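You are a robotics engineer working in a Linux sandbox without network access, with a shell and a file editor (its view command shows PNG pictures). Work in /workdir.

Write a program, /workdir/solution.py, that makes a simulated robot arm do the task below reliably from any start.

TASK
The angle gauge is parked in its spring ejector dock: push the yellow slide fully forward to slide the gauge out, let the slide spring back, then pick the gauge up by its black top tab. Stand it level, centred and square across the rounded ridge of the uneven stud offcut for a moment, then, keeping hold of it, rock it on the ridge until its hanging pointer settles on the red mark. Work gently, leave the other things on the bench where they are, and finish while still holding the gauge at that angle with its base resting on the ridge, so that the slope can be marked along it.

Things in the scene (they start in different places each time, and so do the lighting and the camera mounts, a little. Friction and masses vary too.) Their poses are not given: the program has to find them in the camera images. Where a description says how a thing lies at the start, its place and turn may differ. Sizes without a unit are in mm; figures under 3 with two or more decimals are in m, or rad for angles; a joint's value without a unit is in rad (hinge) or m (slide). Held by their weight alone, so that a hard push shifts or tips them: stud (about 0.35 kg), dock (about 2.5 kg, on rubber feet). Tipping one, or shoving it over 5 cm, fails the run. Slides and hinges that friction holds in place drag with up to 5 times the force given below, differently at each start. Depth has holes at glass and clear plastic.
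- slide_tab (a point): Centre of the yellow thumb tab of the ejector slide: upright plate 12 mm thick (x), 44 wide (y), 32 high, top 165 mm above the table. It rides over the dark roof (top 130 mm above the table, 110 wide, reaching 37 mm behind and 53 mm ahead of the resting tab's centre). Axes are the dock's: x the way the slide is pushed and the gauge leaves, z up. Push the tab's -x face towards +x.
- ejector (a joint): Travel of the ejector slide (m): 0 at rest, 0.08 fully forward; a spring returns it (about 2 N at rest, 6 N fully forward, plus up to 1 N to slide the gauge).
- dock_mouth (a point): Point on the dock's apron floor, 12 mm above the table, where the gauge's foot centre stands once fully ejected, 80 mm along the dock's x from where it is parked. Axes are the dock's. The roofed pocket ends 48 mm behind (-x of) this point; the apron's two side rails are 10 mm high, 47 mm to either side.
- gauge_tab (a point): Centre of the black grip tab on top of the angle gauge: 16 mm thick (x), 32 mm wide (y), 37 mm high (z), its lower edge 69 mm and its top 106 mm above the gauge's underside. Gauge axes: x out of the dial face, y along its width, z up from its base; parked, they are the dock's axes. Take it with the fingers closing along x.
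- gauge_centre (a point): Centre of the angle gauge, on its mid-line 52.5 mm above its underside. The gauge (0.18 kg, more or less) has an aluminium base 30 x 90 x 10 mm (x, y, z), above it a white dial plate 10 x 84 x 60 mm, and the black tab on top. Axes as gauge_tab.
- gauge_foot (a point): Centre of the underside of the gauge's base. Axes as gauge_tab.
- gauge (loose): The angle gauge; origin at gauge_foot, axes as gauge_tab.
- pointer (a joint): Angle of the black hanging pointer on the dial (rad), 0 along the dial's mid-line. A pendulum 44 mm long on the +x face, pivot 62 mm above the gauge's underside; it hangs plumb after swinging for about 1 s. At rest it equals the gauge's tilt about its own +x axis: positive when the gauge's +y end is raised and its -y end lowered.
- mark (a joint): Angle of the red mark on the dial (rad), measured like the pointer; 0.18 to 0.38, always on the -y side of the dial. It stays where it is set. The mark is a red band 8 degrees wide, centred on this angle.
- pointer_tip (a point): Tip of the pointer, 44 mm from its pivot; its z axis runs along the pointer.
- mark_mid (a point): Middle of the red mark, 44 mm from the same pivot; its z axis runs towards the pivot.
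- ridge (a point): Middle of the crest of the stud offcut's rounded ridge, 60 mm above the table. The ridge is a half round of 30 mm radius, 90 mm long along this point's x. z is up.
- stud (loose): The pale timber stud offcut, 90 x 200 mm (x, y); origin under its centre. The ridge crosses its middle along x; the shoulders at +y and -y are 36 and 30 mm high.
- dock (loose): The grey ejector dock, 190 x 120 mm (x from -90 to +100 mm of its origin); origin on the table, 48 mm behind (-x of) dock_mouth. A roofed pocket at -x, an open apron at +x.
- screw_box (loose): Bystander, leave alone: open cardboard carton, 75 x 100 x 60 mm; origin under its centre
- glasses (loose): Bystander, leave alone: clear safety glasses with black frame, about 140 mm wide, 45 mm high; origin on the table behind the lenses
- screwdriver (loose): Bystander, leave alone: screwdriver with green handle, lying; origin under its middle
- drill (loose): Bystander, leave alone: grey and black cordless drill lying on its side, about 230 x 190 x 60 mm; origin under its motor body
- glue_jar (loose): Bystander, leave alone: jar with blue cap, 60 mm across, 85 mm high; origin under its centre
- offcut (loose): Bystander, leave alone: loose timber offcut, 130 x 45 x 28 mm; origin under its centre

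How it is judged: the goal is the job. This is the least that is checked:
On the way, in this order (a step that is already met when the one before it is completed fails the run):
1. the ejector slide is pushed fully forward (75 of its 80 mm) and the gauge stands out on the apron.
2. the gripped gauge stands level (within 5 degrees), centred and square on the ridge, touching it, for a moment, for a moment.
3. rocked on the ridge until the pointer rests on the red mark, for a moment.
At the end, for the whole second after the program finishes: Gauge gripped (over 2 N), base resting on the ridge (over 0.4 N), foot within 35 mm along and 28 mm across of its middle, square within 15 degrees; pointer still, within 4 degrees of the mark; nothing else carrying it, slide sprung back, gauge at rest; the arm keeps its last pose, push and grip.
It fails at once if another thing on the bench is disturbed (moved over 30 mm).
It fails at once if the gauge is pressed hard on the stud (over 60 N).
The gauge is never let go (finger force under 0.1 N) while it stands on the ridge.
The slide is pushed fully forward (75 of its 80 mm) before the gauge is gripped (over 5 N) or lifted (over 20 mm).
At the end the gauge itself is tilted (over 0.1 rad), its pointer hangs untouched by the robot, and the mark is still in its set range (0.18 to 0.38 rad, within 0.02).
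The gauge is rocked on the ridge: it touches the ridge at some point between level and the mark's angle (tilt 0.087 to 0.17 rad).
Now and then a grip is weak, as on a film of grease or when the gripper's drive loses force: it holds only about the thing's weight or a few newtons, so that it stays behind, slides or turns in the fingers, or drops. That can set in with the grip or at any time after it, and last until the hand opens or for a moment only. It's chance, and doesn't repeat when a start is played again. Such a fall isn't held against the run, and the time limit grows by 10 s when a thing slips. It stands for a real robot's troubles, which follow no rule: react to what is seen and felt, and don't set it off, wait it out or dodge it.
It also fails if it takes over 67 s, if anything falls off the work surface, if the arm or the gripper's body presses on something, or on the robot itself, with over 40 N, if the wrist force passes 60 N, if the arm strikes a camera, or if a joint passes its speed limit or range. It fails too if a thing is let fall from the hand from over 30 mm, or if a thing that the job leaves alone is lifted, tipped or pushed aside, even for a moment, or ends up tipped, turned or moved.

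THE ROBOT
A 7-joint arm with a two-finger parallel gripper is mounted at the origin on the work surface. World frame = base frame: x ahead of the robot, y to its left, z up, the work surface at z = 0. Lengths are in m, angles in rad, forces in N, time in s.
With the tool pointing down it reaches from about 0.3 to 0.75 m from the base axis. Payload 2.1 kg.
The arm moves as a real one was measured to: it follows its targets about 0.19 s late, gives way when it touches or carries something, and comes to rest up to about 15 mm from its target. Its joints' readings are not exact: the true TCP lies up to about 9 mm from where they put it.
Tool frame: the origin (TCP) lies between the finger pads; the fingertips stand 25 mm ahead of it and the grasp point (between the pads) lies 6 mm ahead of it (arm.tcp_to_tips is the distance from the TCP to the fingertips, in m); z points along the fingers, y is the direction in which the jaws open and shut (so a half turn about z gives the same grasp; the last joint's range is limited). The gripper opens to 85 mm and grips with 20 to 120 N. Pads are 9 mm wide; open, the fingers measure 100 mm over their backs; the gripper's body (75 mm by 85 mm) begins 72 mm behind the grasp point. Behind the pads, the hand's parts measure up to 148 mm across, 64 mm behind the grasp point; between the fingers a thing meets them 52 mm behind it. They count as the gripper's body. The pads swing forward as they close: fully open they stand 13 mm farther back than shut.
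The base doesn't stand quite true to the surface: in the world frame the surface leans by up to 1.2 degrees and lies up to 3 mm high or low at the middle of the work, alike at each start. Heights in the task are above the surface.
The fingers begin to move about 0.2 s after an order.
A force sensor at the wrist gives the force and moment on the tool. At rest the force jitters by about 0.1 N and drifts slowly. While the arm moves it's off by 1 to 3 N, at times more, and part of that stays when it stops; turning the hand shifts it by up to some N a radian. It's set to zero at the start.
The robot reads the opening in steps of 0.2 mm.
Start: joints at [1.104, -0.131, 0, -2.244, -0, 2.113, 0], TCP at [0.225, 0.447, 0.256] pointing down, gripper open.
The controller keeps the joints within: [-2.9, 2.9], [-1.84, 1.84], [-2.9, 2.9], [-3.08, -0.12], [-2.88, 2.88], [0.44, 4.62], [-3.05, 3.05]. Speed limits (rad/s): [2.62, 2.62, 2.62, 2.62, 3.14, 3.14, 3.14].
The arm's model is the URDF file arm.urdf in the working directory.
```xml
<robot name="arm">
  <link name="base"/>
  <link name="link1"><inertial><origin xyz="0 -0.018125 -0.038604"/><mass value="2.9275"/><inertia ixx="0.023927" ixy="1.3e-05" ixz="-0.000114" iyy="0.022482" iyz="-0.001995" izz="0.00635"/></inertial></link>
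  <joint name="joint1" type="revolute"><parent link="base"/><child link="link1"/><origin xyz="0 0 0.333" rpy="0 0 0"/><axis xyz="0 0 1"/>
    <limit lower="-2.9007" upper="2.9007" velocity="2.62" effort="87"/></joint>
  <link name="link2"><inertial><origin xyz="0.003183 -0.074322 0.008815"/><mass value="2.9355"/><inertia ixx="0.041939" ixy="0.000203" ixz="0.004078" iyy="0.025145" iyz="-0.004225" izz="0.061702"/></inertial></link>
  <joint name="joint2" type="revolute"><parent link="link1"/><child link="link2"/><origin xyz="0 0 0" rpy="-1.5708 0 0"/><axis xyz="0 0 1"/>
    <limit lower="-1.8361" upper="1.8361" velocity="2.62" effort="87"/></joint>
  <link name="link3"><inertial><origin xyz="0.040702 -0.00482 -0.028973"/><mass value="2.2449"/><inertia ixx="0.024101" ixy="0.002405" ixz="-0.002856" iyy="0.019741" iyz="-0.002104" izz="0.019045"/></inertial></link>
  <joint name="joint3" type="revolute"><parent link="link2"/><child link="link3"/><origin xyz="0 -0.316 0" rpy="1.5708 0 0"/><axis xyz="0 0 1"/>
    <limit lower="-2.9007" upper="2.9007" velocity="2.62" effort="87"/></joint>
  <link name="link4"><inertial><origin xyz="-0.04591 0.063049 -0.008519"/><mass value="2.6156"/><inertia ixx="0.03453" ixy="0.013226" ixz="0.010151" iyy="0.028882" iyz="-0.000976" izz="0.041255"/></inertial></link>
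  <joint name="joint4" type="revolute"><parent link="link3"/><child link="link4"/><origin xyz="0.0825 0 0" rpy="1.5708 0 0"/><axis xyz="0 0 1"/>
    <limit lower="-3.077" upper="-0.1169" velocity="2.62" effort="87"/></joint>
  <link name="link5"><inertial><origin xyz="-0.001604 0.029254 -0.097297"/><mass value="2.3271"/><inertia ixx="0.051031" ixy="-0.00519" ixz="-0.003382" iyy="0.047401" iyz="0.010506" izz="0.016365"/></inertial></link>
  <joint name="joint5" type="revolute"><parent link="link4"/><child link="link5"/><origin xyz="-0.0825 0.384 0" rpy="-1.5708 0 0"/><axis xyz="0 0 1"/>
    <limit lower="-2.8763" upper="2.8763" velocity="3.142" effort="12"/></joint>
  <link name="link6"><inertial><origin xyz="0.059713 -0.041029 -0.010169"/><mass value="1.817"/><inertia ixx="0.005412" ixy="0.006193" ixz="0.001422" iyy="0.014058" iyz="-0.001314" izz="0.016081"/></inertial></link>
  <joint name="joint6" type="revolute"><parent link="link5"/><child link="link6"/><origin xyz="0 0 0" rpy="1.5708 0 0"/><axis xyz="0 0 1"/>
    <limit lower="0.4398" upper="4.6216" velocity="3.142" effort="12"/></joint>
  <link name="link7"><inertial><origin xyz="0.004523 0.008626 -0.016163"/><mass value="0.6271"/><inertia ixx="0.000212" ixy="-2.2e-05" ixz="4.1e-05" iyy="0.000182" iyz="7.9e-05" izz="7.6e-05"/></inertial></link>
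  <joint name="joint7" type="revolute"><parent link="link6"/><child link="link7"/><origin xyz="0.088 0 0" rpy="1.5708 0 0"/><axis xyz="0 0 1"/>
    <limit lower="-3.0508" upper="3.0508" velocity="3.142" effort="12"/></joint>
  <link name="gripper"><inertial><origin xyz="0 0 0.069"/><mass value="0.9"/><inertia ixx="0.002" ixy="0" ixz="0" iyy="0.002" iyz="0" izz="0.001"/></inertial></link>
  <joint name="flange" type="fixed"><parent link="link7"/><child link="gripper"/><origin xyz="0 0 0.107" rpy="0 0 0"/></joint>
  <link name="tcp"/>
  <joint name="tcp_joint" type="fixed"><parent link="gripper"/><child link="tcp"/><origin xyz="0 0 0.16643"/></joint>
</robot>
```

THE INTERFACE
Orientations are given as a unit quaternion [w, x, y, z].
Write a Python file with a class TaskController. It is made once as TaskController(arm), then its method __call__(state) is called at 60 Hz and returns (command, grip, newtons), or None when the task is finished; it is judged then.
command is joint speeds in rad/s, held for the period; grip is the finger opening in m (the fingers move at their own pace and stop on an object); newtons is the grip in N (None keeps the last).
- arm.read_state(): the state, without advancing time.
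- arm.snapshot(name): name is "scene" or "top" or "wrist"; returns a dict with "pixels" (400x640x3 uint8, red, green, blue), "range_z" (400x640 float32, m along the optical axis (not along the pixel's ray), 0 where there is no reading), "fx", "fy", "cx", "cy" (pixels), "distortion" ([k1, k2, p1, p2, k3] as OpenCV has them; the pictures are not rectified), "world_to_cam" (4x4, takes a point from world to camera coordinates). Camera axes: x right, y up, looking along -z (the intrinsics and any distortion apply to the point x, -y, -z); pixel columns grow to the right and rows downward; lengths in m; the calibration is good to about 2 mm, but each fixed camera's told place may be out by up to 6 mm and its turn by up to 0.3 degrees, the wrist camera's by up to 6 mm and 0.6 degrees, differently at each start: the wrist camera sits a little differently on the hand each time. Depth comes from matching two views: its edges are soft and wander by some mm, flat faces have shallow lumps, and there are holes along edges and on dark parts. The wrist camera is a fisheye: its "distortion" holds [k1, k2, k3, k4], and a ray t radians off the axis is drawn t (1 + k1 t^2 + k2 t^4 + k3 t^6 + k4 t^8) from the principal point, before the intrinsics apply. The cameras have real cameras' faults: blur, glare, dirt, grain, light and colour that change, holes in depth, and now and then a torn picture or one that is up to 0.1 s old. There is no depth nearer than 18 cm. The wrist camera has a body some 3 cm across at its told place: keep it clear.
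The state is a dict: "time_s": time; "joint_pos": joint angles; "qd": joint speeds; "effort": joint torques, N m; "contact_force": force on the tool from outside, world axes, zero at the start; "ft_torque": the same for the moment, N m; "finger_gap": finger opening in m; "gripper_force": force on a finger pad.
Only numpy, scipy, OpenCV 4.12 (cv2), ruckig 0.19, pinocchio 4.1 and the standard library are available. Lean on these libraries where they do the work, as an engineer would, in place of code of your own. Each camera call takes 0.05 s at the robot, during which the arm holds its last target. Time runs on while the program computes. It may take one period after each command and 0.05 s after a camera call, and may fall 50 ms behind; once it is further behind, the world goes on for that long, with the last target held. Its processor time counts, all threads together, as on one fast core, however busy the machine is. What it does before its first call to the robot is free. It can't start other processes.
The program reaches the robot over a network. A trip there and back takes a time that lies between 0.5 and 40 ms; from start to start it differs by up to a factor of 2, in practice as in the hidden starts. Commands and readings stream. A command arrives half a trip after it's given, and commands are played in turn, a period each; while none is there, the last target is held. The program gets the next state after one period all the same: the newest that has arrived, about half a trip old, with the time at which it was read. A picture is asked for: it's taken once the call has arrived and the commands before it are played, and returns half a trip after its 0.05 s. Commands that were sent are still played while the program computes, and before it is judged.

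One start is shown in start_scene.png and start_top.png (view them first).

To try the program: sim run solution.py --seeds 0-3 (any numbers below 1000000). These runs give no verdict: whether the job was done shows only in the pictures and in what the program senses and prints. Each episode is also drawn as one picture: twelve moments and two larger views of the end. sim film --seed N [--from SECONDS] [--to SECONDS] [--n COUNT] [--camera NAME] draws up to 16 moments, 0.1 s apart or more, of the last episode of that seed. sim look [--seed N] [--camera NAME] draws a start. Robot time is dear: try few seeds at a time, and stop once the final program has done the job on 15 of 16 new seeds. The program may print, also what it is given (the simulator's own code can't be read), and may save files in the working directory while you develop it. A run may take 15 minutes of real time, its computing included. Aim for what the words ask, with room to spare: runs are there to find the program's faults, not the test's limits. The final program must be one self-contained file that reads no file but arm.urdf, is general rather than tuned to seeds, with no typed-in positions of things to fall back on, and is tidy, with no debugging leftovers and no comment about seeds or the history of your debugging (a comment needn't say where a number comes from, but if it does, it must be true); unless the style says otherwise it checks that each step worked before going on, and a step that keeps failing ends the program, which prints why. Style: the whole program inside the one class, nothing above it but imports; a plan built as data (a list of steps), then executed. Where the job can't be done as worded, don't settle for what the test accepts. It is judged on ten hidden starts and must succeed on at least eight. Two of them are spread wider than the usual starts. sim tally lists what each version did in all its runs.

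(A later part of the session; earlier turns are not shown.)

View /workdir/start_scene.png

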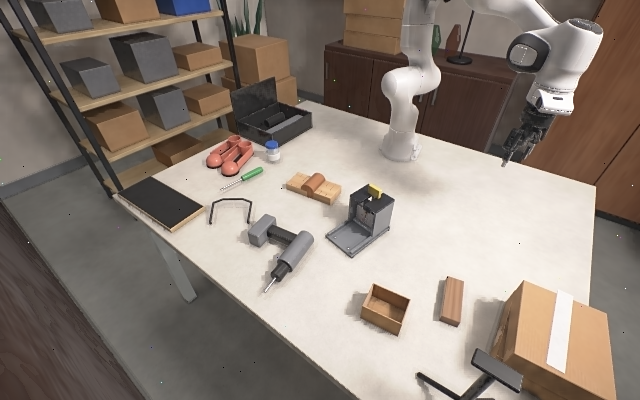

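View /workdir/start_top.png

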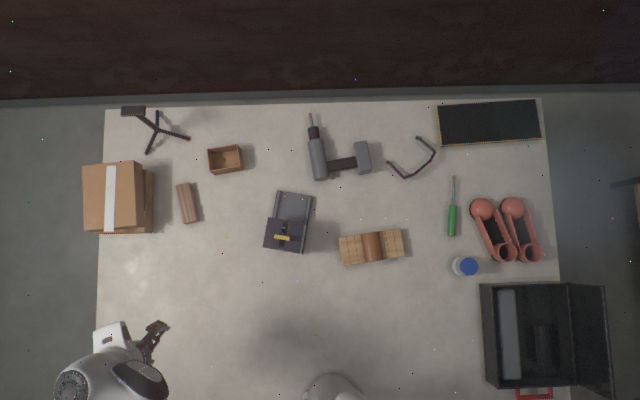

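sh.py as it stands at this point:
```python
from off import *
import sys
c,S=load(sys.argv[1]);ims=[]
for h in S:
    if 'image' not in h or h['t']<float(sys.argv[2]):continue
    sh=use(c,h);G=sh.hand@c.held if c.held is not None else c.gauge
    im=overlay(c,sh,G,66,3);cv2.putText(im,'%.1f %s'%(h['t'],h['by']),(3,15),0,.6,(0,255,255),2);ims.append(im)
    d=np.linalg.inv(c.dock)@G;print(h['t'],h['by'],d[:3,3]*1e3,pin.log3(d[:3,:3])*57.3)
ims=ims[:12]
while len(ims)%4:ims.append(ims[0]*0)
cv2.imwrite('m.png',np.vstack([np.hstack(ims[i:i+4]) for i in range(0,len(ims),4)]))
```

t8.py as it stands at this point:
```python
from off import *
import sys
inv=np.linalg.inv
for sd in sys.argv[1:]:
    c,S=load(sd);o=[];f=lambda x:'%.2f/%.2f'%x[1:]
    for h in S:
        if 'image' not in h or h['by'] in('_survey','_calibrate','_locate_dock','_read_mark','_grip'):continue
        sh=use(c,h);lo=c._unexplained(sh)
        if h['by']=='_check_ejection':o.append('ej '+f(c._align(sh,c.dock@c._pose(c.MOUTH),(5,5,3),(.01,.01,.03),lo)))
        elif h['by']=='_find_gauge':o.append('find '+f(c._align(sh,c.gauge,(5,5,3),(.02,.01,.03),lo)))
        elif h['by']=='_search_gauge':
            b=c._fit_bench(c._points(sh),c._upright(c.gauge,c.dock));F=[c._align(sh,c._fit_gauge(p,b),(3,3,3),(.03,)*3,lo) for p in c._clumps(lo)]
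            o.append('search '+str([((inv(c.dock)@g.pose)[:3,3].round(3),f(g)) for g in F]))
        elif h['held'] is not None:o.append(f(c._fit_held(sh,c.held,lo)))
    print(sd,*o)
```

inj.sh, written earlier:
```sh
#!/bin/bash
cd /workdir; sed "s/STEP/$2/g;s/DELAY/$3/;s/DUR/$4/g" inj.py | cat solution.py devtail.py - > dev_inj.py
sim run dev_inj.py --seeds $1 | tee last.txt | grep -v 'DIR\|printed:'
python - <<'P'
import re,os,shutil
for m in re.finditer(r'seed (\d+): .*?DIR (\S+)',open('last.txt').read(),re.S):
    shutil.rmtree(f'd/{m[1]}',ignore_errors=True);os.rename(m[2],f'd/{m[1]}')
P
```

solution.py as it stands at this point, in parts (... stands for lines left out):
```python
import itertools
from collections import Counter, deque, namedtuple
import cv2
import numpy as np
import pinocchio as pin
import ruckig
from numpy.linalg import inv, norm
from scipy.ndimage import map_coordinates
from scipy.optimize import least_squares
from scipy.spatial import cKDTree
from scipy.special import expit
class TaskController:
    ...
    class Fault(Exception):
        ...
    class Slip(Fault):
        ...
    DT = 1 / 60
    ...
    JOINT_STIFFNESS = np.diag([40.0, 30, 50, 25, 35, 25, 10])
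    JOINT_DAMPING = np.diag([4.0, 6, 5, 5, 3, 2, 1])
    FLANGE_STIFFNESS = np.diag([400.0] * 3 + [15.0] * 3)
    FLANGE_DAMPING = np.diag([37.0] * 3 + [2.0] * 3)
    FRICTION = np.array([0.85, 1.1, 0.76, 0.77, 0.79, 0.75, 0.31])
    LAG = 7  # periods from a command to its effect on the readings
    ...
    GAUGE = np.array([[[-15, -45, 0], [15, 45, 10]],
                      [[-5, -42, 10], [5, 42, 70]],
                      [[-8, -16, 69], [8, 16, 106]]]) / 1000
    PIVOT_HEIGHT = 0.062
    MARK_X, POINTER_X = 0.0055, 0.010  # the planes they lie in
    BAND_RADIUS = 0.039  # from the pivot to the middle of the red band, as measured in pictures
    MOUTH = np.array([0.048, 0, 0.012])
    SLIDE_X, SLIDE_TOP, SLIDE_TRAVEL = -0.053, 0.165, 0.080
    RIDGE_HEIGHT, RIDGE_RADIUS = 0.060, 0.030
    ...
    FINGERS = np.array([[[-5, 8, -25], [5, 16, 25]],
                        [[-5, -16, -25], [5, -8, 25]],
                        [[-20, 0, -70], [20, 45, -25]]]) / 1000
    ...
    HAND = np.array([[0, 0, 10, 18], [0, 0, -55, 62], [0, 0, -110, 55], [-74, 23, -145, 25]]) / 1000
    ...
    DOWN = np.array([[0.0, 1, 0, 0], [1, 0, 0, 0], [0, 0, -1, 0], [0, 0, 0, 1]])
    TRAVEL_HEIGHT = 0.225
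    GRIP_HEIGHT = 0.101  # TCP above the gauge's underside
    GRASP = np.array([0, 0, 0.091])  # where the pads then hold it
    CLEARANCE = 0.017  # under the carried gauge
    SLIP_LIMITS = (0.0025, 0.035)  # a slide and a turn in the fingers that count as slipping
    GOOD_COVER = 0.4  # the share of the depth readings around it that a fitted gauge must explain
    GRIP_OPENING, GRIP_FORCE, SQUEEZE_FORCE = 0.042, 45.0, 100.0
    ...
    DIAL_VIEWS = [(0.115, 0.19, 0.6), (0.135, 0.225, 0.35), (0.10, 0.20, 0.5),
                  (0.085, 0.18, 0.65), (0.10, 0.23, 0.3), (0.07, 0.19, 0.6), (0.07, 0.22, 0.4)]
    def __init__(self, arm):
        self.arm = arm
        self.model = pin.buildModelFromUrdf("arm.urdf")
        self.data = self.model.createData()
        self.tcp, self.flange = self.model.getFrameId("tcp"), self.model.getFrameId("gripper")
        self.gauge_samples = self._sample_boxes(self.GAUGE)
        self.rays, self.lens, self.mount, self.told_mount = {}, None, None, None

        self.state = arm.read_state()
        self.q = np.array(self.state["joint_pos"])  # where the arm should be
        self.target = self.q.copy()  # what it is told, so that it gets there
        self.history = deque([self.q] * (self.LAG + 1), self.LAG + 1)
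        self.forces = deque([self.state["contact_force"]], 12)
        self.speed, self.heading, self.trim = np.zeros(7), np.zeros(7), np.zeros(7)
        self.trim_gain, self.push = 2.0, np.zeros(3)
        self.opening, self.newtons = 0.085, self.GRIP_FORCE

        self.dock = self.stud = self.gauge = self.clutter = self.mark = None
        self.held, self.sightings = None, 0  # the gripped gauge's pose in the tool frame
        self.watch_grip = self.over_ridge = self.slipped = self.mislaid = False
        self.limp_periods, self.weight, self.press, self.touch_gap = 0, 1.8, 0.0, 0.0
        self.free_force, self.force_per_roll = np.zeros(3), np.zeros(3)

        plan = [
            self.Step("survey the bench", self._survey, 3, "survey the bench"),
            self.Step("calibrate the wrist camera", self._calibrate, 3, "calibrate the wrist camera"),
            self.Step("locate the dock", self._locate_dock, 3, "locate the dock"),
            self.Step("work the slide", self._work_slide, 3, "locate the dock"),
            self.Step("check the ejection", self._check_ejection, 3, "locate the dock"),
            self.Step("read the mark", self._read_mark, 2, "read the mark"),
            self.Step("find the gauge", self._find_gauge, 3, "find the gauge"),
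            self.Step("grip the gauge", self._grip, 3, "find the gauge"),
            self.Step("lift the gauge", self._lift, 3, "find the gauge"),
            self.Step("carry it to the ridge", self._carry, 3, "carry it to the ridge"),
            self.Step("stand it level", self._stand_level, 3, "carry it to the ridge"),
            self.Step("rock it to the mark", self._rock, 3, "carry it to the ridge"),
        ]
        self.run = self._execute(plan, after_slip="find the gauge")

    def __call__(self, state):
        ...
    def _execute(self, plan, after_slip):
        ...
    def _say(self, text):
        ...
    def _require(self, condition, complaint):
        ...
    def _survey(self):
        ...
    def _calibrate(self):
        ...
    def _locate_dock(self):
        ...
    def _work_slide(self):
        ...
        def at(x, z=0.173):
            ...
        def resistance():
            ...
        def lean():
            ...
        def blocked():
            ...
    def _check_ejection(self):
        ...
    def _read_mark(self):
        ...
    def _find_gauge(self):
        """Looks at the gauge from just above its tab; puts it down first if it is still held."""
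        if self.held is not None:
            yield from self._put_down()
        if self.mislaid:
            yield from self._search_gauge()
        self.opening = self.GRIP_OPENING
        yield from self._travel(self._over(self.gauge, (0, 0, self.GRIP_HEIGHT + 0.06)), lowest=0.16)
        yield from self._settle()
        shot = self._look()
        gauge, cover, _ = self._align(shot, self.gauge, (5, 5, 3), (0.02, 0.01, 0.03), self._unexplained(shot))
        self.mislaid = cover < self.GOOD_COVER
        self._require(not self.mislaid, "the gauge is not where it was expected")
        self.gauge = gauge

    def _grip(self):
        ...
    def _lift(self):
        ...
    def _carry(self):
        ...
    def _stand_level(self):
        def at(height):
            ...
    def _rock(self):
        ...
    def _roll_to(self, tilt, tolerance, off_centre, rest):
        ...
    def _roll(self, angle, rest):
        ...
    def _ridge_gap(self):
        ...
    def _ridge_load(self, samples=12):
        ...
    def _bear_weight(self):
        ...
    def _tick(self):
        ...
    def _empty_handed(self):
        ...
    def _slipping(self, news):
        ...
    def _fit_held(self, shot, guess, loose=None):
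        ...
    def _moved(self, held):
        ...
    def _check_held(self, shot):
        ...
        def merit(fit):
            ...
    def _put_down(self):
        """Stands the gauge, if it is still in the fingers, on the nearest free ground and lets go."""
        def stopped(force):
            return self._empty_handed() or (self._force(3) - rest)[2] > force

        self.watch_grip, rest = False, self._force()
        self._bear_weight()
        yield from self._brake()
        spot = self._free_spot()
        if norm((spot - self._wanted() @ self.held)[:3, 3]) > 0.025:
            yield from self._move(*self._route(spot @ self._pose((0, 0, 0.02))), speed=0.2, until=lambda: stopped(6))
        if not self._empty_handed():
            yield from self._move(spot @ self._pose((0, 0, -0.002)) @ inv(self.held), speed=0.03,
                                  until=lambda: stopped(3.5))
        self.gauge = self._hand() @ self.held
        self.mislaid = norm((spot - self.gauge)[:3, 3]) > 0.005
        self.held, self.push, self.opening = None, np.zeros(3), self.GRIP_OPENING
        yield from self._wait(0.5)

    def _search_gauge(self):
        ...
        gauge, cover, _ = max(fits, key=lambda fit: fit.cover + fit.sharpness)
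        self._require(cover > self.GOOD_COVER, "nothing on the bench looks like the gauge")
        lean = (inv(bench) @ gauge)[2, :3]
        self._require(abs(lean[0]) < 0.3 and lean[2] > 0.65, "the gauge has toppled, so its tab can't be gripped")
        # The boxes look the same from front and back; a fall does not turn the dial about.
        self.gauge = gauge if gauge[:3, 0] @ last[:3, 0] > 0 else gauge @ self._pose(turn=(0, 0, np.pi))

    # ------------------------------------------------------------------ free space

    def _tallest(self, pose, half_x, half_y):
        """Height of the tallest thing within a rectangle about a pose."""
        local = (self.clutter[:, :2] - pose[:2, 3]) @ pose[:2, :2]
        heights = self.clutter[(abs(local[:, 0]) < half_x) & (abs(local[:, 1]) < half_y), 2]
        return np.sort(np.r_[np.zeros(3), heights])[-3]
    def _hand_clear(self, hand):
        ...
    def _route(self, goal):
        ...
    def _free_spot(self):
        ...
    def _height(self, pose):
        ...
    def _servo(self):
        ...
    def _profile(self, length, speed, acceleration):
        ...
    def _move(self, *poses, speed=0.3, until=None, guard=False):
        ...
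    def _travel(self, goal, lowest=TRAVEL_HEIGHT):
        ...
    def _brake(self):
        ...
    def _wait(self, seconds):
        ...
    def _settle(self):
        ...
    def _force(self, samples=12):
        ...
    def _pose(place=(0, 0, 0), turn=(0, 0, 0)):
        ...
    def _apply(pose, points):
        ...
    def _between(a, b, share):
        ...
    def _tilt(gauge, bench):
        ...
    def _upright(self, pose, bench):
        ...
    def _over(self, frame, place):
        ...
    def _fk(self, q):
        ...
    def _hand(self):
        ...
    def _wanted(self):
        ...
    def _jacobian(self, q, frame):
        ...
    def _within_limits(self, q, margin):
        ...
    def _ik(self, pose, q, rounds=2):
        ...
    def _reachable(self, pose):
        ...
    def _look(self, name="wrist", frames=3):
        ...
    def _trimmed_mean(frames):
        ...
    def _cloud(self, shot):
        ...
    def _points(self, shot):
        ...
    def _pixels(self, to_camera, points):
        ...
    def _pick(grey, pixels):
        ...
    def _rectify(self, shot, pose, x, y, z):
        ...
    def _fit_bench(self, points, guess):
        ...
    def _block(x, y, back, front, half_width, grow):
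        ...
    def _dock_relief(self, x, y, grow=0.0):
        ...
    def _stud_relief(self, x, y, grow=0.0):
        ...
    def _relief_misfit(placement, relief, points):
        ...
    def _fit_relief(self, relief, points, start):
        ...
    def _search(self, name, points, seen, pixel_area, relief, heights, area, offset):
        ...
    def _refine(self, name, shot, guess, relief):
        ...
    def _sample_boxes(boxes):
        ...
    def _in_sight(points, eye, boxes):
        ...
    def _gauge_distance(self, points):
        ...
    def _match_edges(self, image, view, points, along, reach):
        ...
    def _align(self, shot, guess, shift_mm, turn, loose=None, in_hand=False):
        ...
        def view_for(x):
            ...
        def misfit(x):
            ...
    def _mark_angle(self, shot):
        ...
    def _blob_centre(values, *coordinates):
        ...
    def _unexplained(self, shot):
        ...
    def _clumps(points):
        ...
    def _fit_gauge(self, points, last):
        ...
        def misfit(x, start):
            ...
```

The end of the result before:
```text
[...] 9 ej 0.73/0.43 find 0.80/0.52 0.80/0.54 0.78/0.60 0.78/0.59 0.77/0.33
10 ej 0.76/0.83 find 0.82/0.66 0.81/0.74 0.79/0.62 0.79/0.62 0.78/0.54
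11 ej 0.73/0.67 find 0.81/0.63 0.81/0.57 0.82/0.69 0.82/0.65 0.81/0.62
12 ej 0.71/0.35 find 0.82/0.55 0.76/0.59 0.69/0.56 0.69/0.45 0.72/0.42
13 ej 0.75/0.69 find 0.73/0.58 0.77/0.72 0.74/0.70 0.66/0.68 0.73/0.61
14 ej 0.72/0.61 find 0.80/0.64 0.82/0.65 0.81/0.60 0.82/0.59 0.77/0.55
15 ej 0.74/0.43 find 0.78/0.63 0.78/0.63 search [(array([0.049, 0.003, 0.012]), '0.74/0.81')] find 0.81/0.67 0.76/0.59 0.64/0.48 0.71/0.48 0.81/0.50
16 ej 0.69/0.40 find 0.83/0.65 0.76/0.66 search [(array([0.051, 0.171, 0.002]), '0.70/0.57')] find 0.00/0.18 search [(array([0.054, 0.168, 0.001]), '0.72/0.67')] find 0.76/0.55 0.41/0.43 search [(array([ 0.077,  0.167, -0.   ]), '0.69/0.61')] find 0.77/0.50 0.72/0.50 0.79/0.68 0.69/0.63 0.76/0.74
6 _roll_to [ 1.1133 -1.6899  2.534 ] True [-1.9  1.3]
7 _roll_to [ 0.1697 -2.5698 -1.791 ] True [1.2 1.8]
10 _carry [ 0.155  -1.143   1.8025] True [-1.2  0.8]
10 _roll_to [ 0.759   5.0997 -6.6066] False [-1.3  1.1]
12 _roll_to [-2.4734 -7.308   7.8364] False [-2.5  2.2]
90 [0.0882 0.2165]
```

```bash
cd /workdir; cat > inj.py <<'E'


_Dev = TaskController
class TaskController(_Dev):
    t0=None;over=False;gap=.0152;real=[]
    def STEP(s):
        if s.t0 is None:s.t0=s.state['time_s']+DELAY
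        yield from super().STEP()
    def __call__(s,st):
        on=s.t0 is not None and s.t0<st['time_s']<s.t0+DUR and not s.over and st['finger_gap']>.01
        f=st['gripper_force']
        if on:
            s.gap+=np.clip((f-PINCH)*PGAIN,-1e-5,3e-5);s.real.append((round(s.gap*1e3,2),round(f,1)))
        if s.t0 is not None and s.t0<st['time_s']<s.t0+DUR+.4 and not s.over:st=dict(st,gripper_force=FAKE)
        r=super().__call__(st)
        if on and r and r[1]>0:s.over=True
        if r is None:print(s.real[::15])
        return (r[0],s.gap,r[2]) if on and r and r[1]==0 else r
E
sed -i 's#s/DUR/$4/g#s/DUR/$4/g;s/PINCH/$5/;s/FAKE/$6/;s/PGAIN/3e-6/#' inj.sh; ./inj.sh 16 _carry 0.6 99 0.6 45.; ./inj.sh 17 _stand_level 1.5 99 0.7 10.
```

```text
seed 16: ran (34.13 s, 0.69 s of it while the program computed)
  peaks (forces smoothed over 0.04 s; joint_speed as a share of its limit): {'wrist_N': 9.46, 'joint_speed': 0.32}
     10.9 s  slide stopped at 81.2 mm
     15.7 s  mark read as [22.3 21.7] degrees
     24.9 s  'carry it to the ridge' failed: the gauge is not seen where it was held
     30.0 s  'find the gauge' failed: the gauge is not where it was expected
     31.8 s  'find the gauge' failed: nothing on the bench looks like the gauge
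     32.3 s  'find the gauge' failed: nothing on the bench looks like the gauge
     32.3 s  giving up: 'find the gauge' failed 3 times
    [(np.float64(15.23), 45.8), (np.float64(15.68), 20.3), (np.float64(16.11), 7.5), (np.float64(16.18), 0.0), (np.float64(16.15), 0.0), (np.float64(16.12), 0.0), (np.float64(16.09), 0.0), (np.float64(16.07), 0.0), (np.float64(16.04), 0.0), (np.float64(16.01), 0.0), (np.float64(15.99), 0.0), (np.float64(15.96), 0.0), (np.float64(15.93), 0.0), (np.float64(15.91), 0.0), (np.float64(15.88), 0.0), (np.float64(15.85), 0.0), (np.float64(15.82), 0.0), (np.float64(15.8), 0.0), (np.float64(15.77), 0.0), (np.float64(15.74), 0.0), (np.float64(15.72), 0.0), (np.float64(15.69), 0.0), (np.float64(15.66), 0.0), (np.float64(15.64), 0.0), (np.float64(15.61), 0.0)]
seed 16 drawn, picture: /workdir/pics/film_19_16.png
1 run
seed 17: ran (35.42 s, 1.02 s of it while the program computed)
  peaks (forces smoothed over 0.04 s; joint_speed as a share of its limit): {'wrist_N': 10.25, 'joint_speed': 0.37}
      9.7 s  slide stopped at 81.0 mm
     14.4 s  mark read as [19.3 19.4] degrees
     24.6 s  the grip has fallen to 10 N
     25.8 s  tilt 0.3 degrees, 2.1 N on the ridge
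     30.5 s  tilt 16.6 degrees, 0.8 N on the ridge
     33.4 s  tilt 19.0 degrees, 1.9 N on the ridge
     33.9 s  done: holding the gauge on the ridge with its pointer on the mark
    [(np.float64(15.23), 45.7), (np.float64(15.68), 29.7), (np.float64(16.11), 8.1), (np.float64(16.2), 0.1), (np.float64(16.18), 0.1), (np.float64(16.15), 0.2), (np.float64(16.13), 0.2), (np.float64(16.11), 0.2), (np.float64(16.09), 0.2), (np.float64(16.07), 0.2), (np.float64(16.05), 0.1), (np.float64(16.02), 0.3), (np.float64(16.01), 0.6), (np.float64(16.01), 0.8), (np.float64(16.03), 1.1), (np.float64(16.05), 1.3), (np.float64(16.07), 1.2), (np.float64(16.09), 0.9), (np.float64(16.09), 0.8), (np.float64(16.09), 0.8), (np.float64(16.1), 0.8), (np.float64(16.1), 0.9), (np.float64(16.11), 0.8), (np.float64(16.12), 0.9), (np.float64(16.13), 1.1), (np.float64(16.15), 1.3), (np.float64(16.17), 1.0), (np.float64(16.18), 0.8), (np.float64(16.18), 0.8), (np.float64(16.18), 0.7), (np.float64(16.18), 0.7), (np.float64(16.18), 0.7)]
seed 17 drawn, picture: /workdir/pics/film_20_17.png
1 run
```

```bash
cd /workdir; python sh.py 16 20; python ver.py 17; cp m.png m2.png; python sh.py 16 20 >/dev/null; python t8.py 16
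```

View /workdir/pics/film_19_16.png

```text
20.1583 _grip [47.0518  4.7454 12.2289] [0.2423 0.5273 0.7006]
21.0917 _lift [45.072   5.0945 24.1845] [-0.722   0.9289  0.3776]
24.9083 _carry [ 17.6469 438.881   80.4344] [  0.3529   0.5902 -22.1751]
29.9583 _find_gauge [110.9923 402.6626  -1.3031] [  0.0055  -0.0202 -22.2586]
31.775 _search_gauge [110.9923 402.6626  -1.3031] [  0.0055  -0.0202 -22.2586]
32.325 _search_gauge [110.9923 402.6626  -1.3031] [  0.0055  -0.0202 -22.2586]
17 min grip 10 ['!0.6/-0.5', '!1.0/0.5', '!1.3/1.1', '!3.9/-2.8', '!0.5/-1.0'] mark 19.4 ball 23.3 foot [-0.2 -6.2 58.3] yaw -1.4 stud [ 0.6  -0.23] dock [0.57 0.09]
16 ej 0.68/0.38 find 0.84/0.64 0.77/0.62 0.00/0.43 find 0.00/0.05 search [(array([0.069, 0.488, 0.037]), '0.36/0.26')] search [(array([0.068, 0.494, 0.037]), '0.36/0.30')]
```

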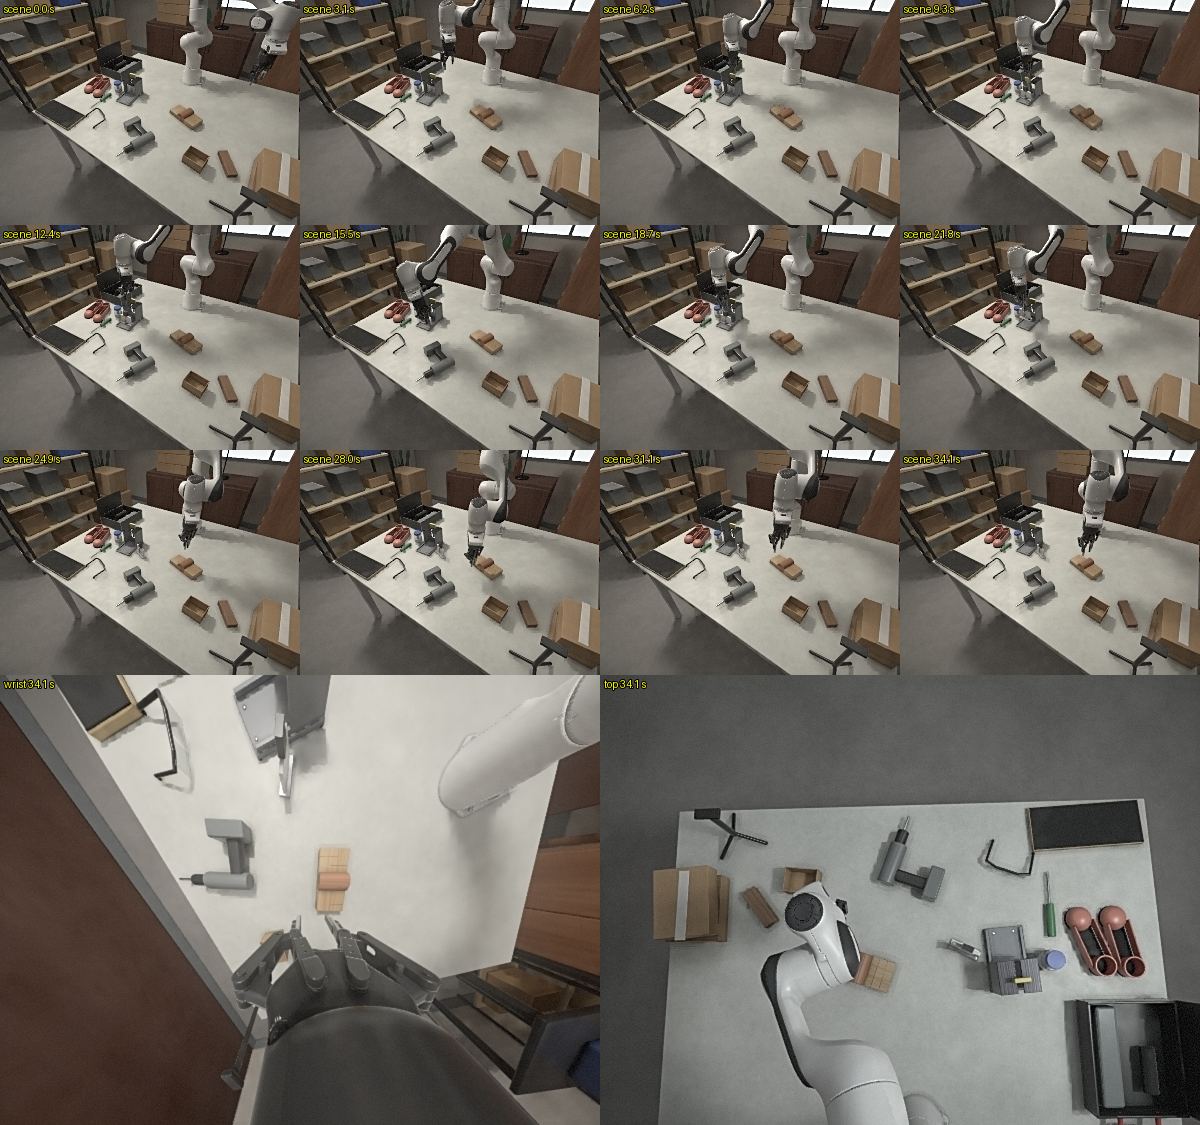

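```bash
cd /workdir; python - <<'E'
s=open('solution.py').read()
def rep(a,b):
    global s
    assert s.count(a)==1,a
    s=s.replace(a,b)
def sect(a,b,new):
    global s
    i=s.index(a);j=s.index(b,i);s=s[:i]+new+s[j:]
rep("self.slipped = self.mislaid = False","self.slipped = False")
rep("        self.watch_grip = self.over_ridge =","        self.lost_at = None  # where the gauge was last thought to be, while it is mislaid\n        self.watch_grip = self.over_ridge =")
rep("        if self.mislaid:\n","        if self.lost_at is not None:\n")
rep('''        self.mislaid = cover < self.GOOD_COVER
        self._require(not self.mislaid, "the gauge is not where it was expected")
''','''        self.lost_at = self.gauge if cover < self.GOOD_COVER else None
        self._require(self.lost_at is None, "the gauge is not where it was expected")
''')
sect("        self.gauge = self._hand() @ self.held\n        self.mislaid","    # ------------------------------------------------------------------ free space",'''        released = self._hand() @ self.held
        if norm((spot - released)[:3, 3]) < 0.005:
            self.gauge = released
        else:
            self.lost_at = released
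        self.held, self.push, self.opening = None, np.zeros(3), self.GRIP_OPENING
        yield from self._wait(0.5)

    def _search_gauge(self):
        """Looks for a fallen gauge from where it was lost back to where it last stood."""
        for share in (0, 0.5, 1):
            place = self._upright(self._between(self.lost_at, self.gauge, share), self.dock)
            yield from self._travel(self._over(place, (-0.023, 0.06, self.TRAVEL_HEIGHT)))
            yield from self._settle()
            shot = self._look()
            loose = self._unexplained(shot)
            fits = [self._align(shot, self._fit_gauge(clump, place), (3, 3, 3), (0.03, 0.03, 0.03), loose)
                    for clump in self._clumps(loose)]
            fits = [fit for fit in fits if fit.cover > self.GOOD_COVER + 0.1]
            if fits:
                break
        self._require(fits, "the gauge is nowhere to be seen")
        gauge = max(fits, key=lambda fit: fit.cover + fit.sharpness).pose
        # The boxes look the same from front and back; a fall does not turn the dial about.
        if gauge[:3, 1] @ place[:3, 1] < 0:
            gauge = gauge @ self._pose(turn=(0, 0, np.pi))
        up = place[:3, 2] @ gauge[:3, :3]
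        self._require(abs(up[0]) < 0.3 and up[2] > 0.65, "the gauge has toppled, so its tab can't be gripped")
        self.gauge = gauge

''')
open('solution.py','w').write(s)
E
sed -i 's/if r is None:print.*/pass/' inj.py; ./inj.sh 18 _carry 1.7 1.0 0.0 45.; ./inj.sh 19 _carry 2.2 1.0 0.0 45.;  ./inj.sh 20 _carry 0.5 1.0 0.0 45.
```

```text
seed 18: ran (33.05 s, 0.57 s of it while the program computed)
  peaks (forces smoothed over 0.04 s; joint_speed as a share of its limit): {'wrist_N': 10.85, 'joint_speed': 0.35}
     10.3 s  slide stopped at 80.8 mm
     19.8 s  mark read as [20.4 20.6] degrees
     27.8 s  'carry it to the ridge' failed: the gauge has left the fingers
     30.0 s  'find the gauge' failed: the gauge has toppled, so its tab can't be gripped
     30.6 s  'find the gauge' failed: the gauge has toppled, so its tab can't be gripped
     31.2 s  'find the gauge' failed: the gauge has toppled, so its tab can't be gripped
     31.2 s  giving up: 'find the gauge' failed 3 times
seed 18 drawn, picture: /workdir/pics/film_21_18.png
1 run
seed 19: ran (46.88 s, 0.42 s of it while the program computed)
  peaks (forces smoothed over 0.04 s; joint_speed as a share of its limit): {'wrist_N': 10.23, 'joint_speed': 0.49}
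     10.4 s  slide stopped at 80.5 mm
     19.8 s  mark read as [17.4 17.2] degrees
     28.8 s  'carry it to the ridge' failed: the gauge has left the fingers
     40.9 s  tilt -0.0 degrees, 2.9 N on the ridge
     45.1 s  tilt 17.3 degrees, 3.1 N on the ridge
     45.3 s  done: holding the gauge on the ridge with its pointer on the mark
seed 19 drawn, picture: /workdir/pics/film_22_19.png
1 run
seed 20: ran (40.75 s, 0.29 s of it while the program computed)
  peaks (forces smoothed over 0.04 s; joint_speed as a share of its limit): {'wrist_N': 9.24, 'joint_speed': 0.4}
     10.5 s  slide stopped at 80.7 mm
     15.2 s  mark read as [13.3 13.1] degrees
     22.7 s  'carry it to the ridge' failed: the gauge has left the fingers
     35.3 s  tilt 0.3 degrees, 2.6 N on the ridge
     39.0 s  tilt 13.4 degrees, 3.0 N on the ridge
     39.2 s  done: holding the gauge on the ridge with its pointer on the mark
seed 20 drawn, picture: /workdir/pics/film_23_20.png
1 run
```

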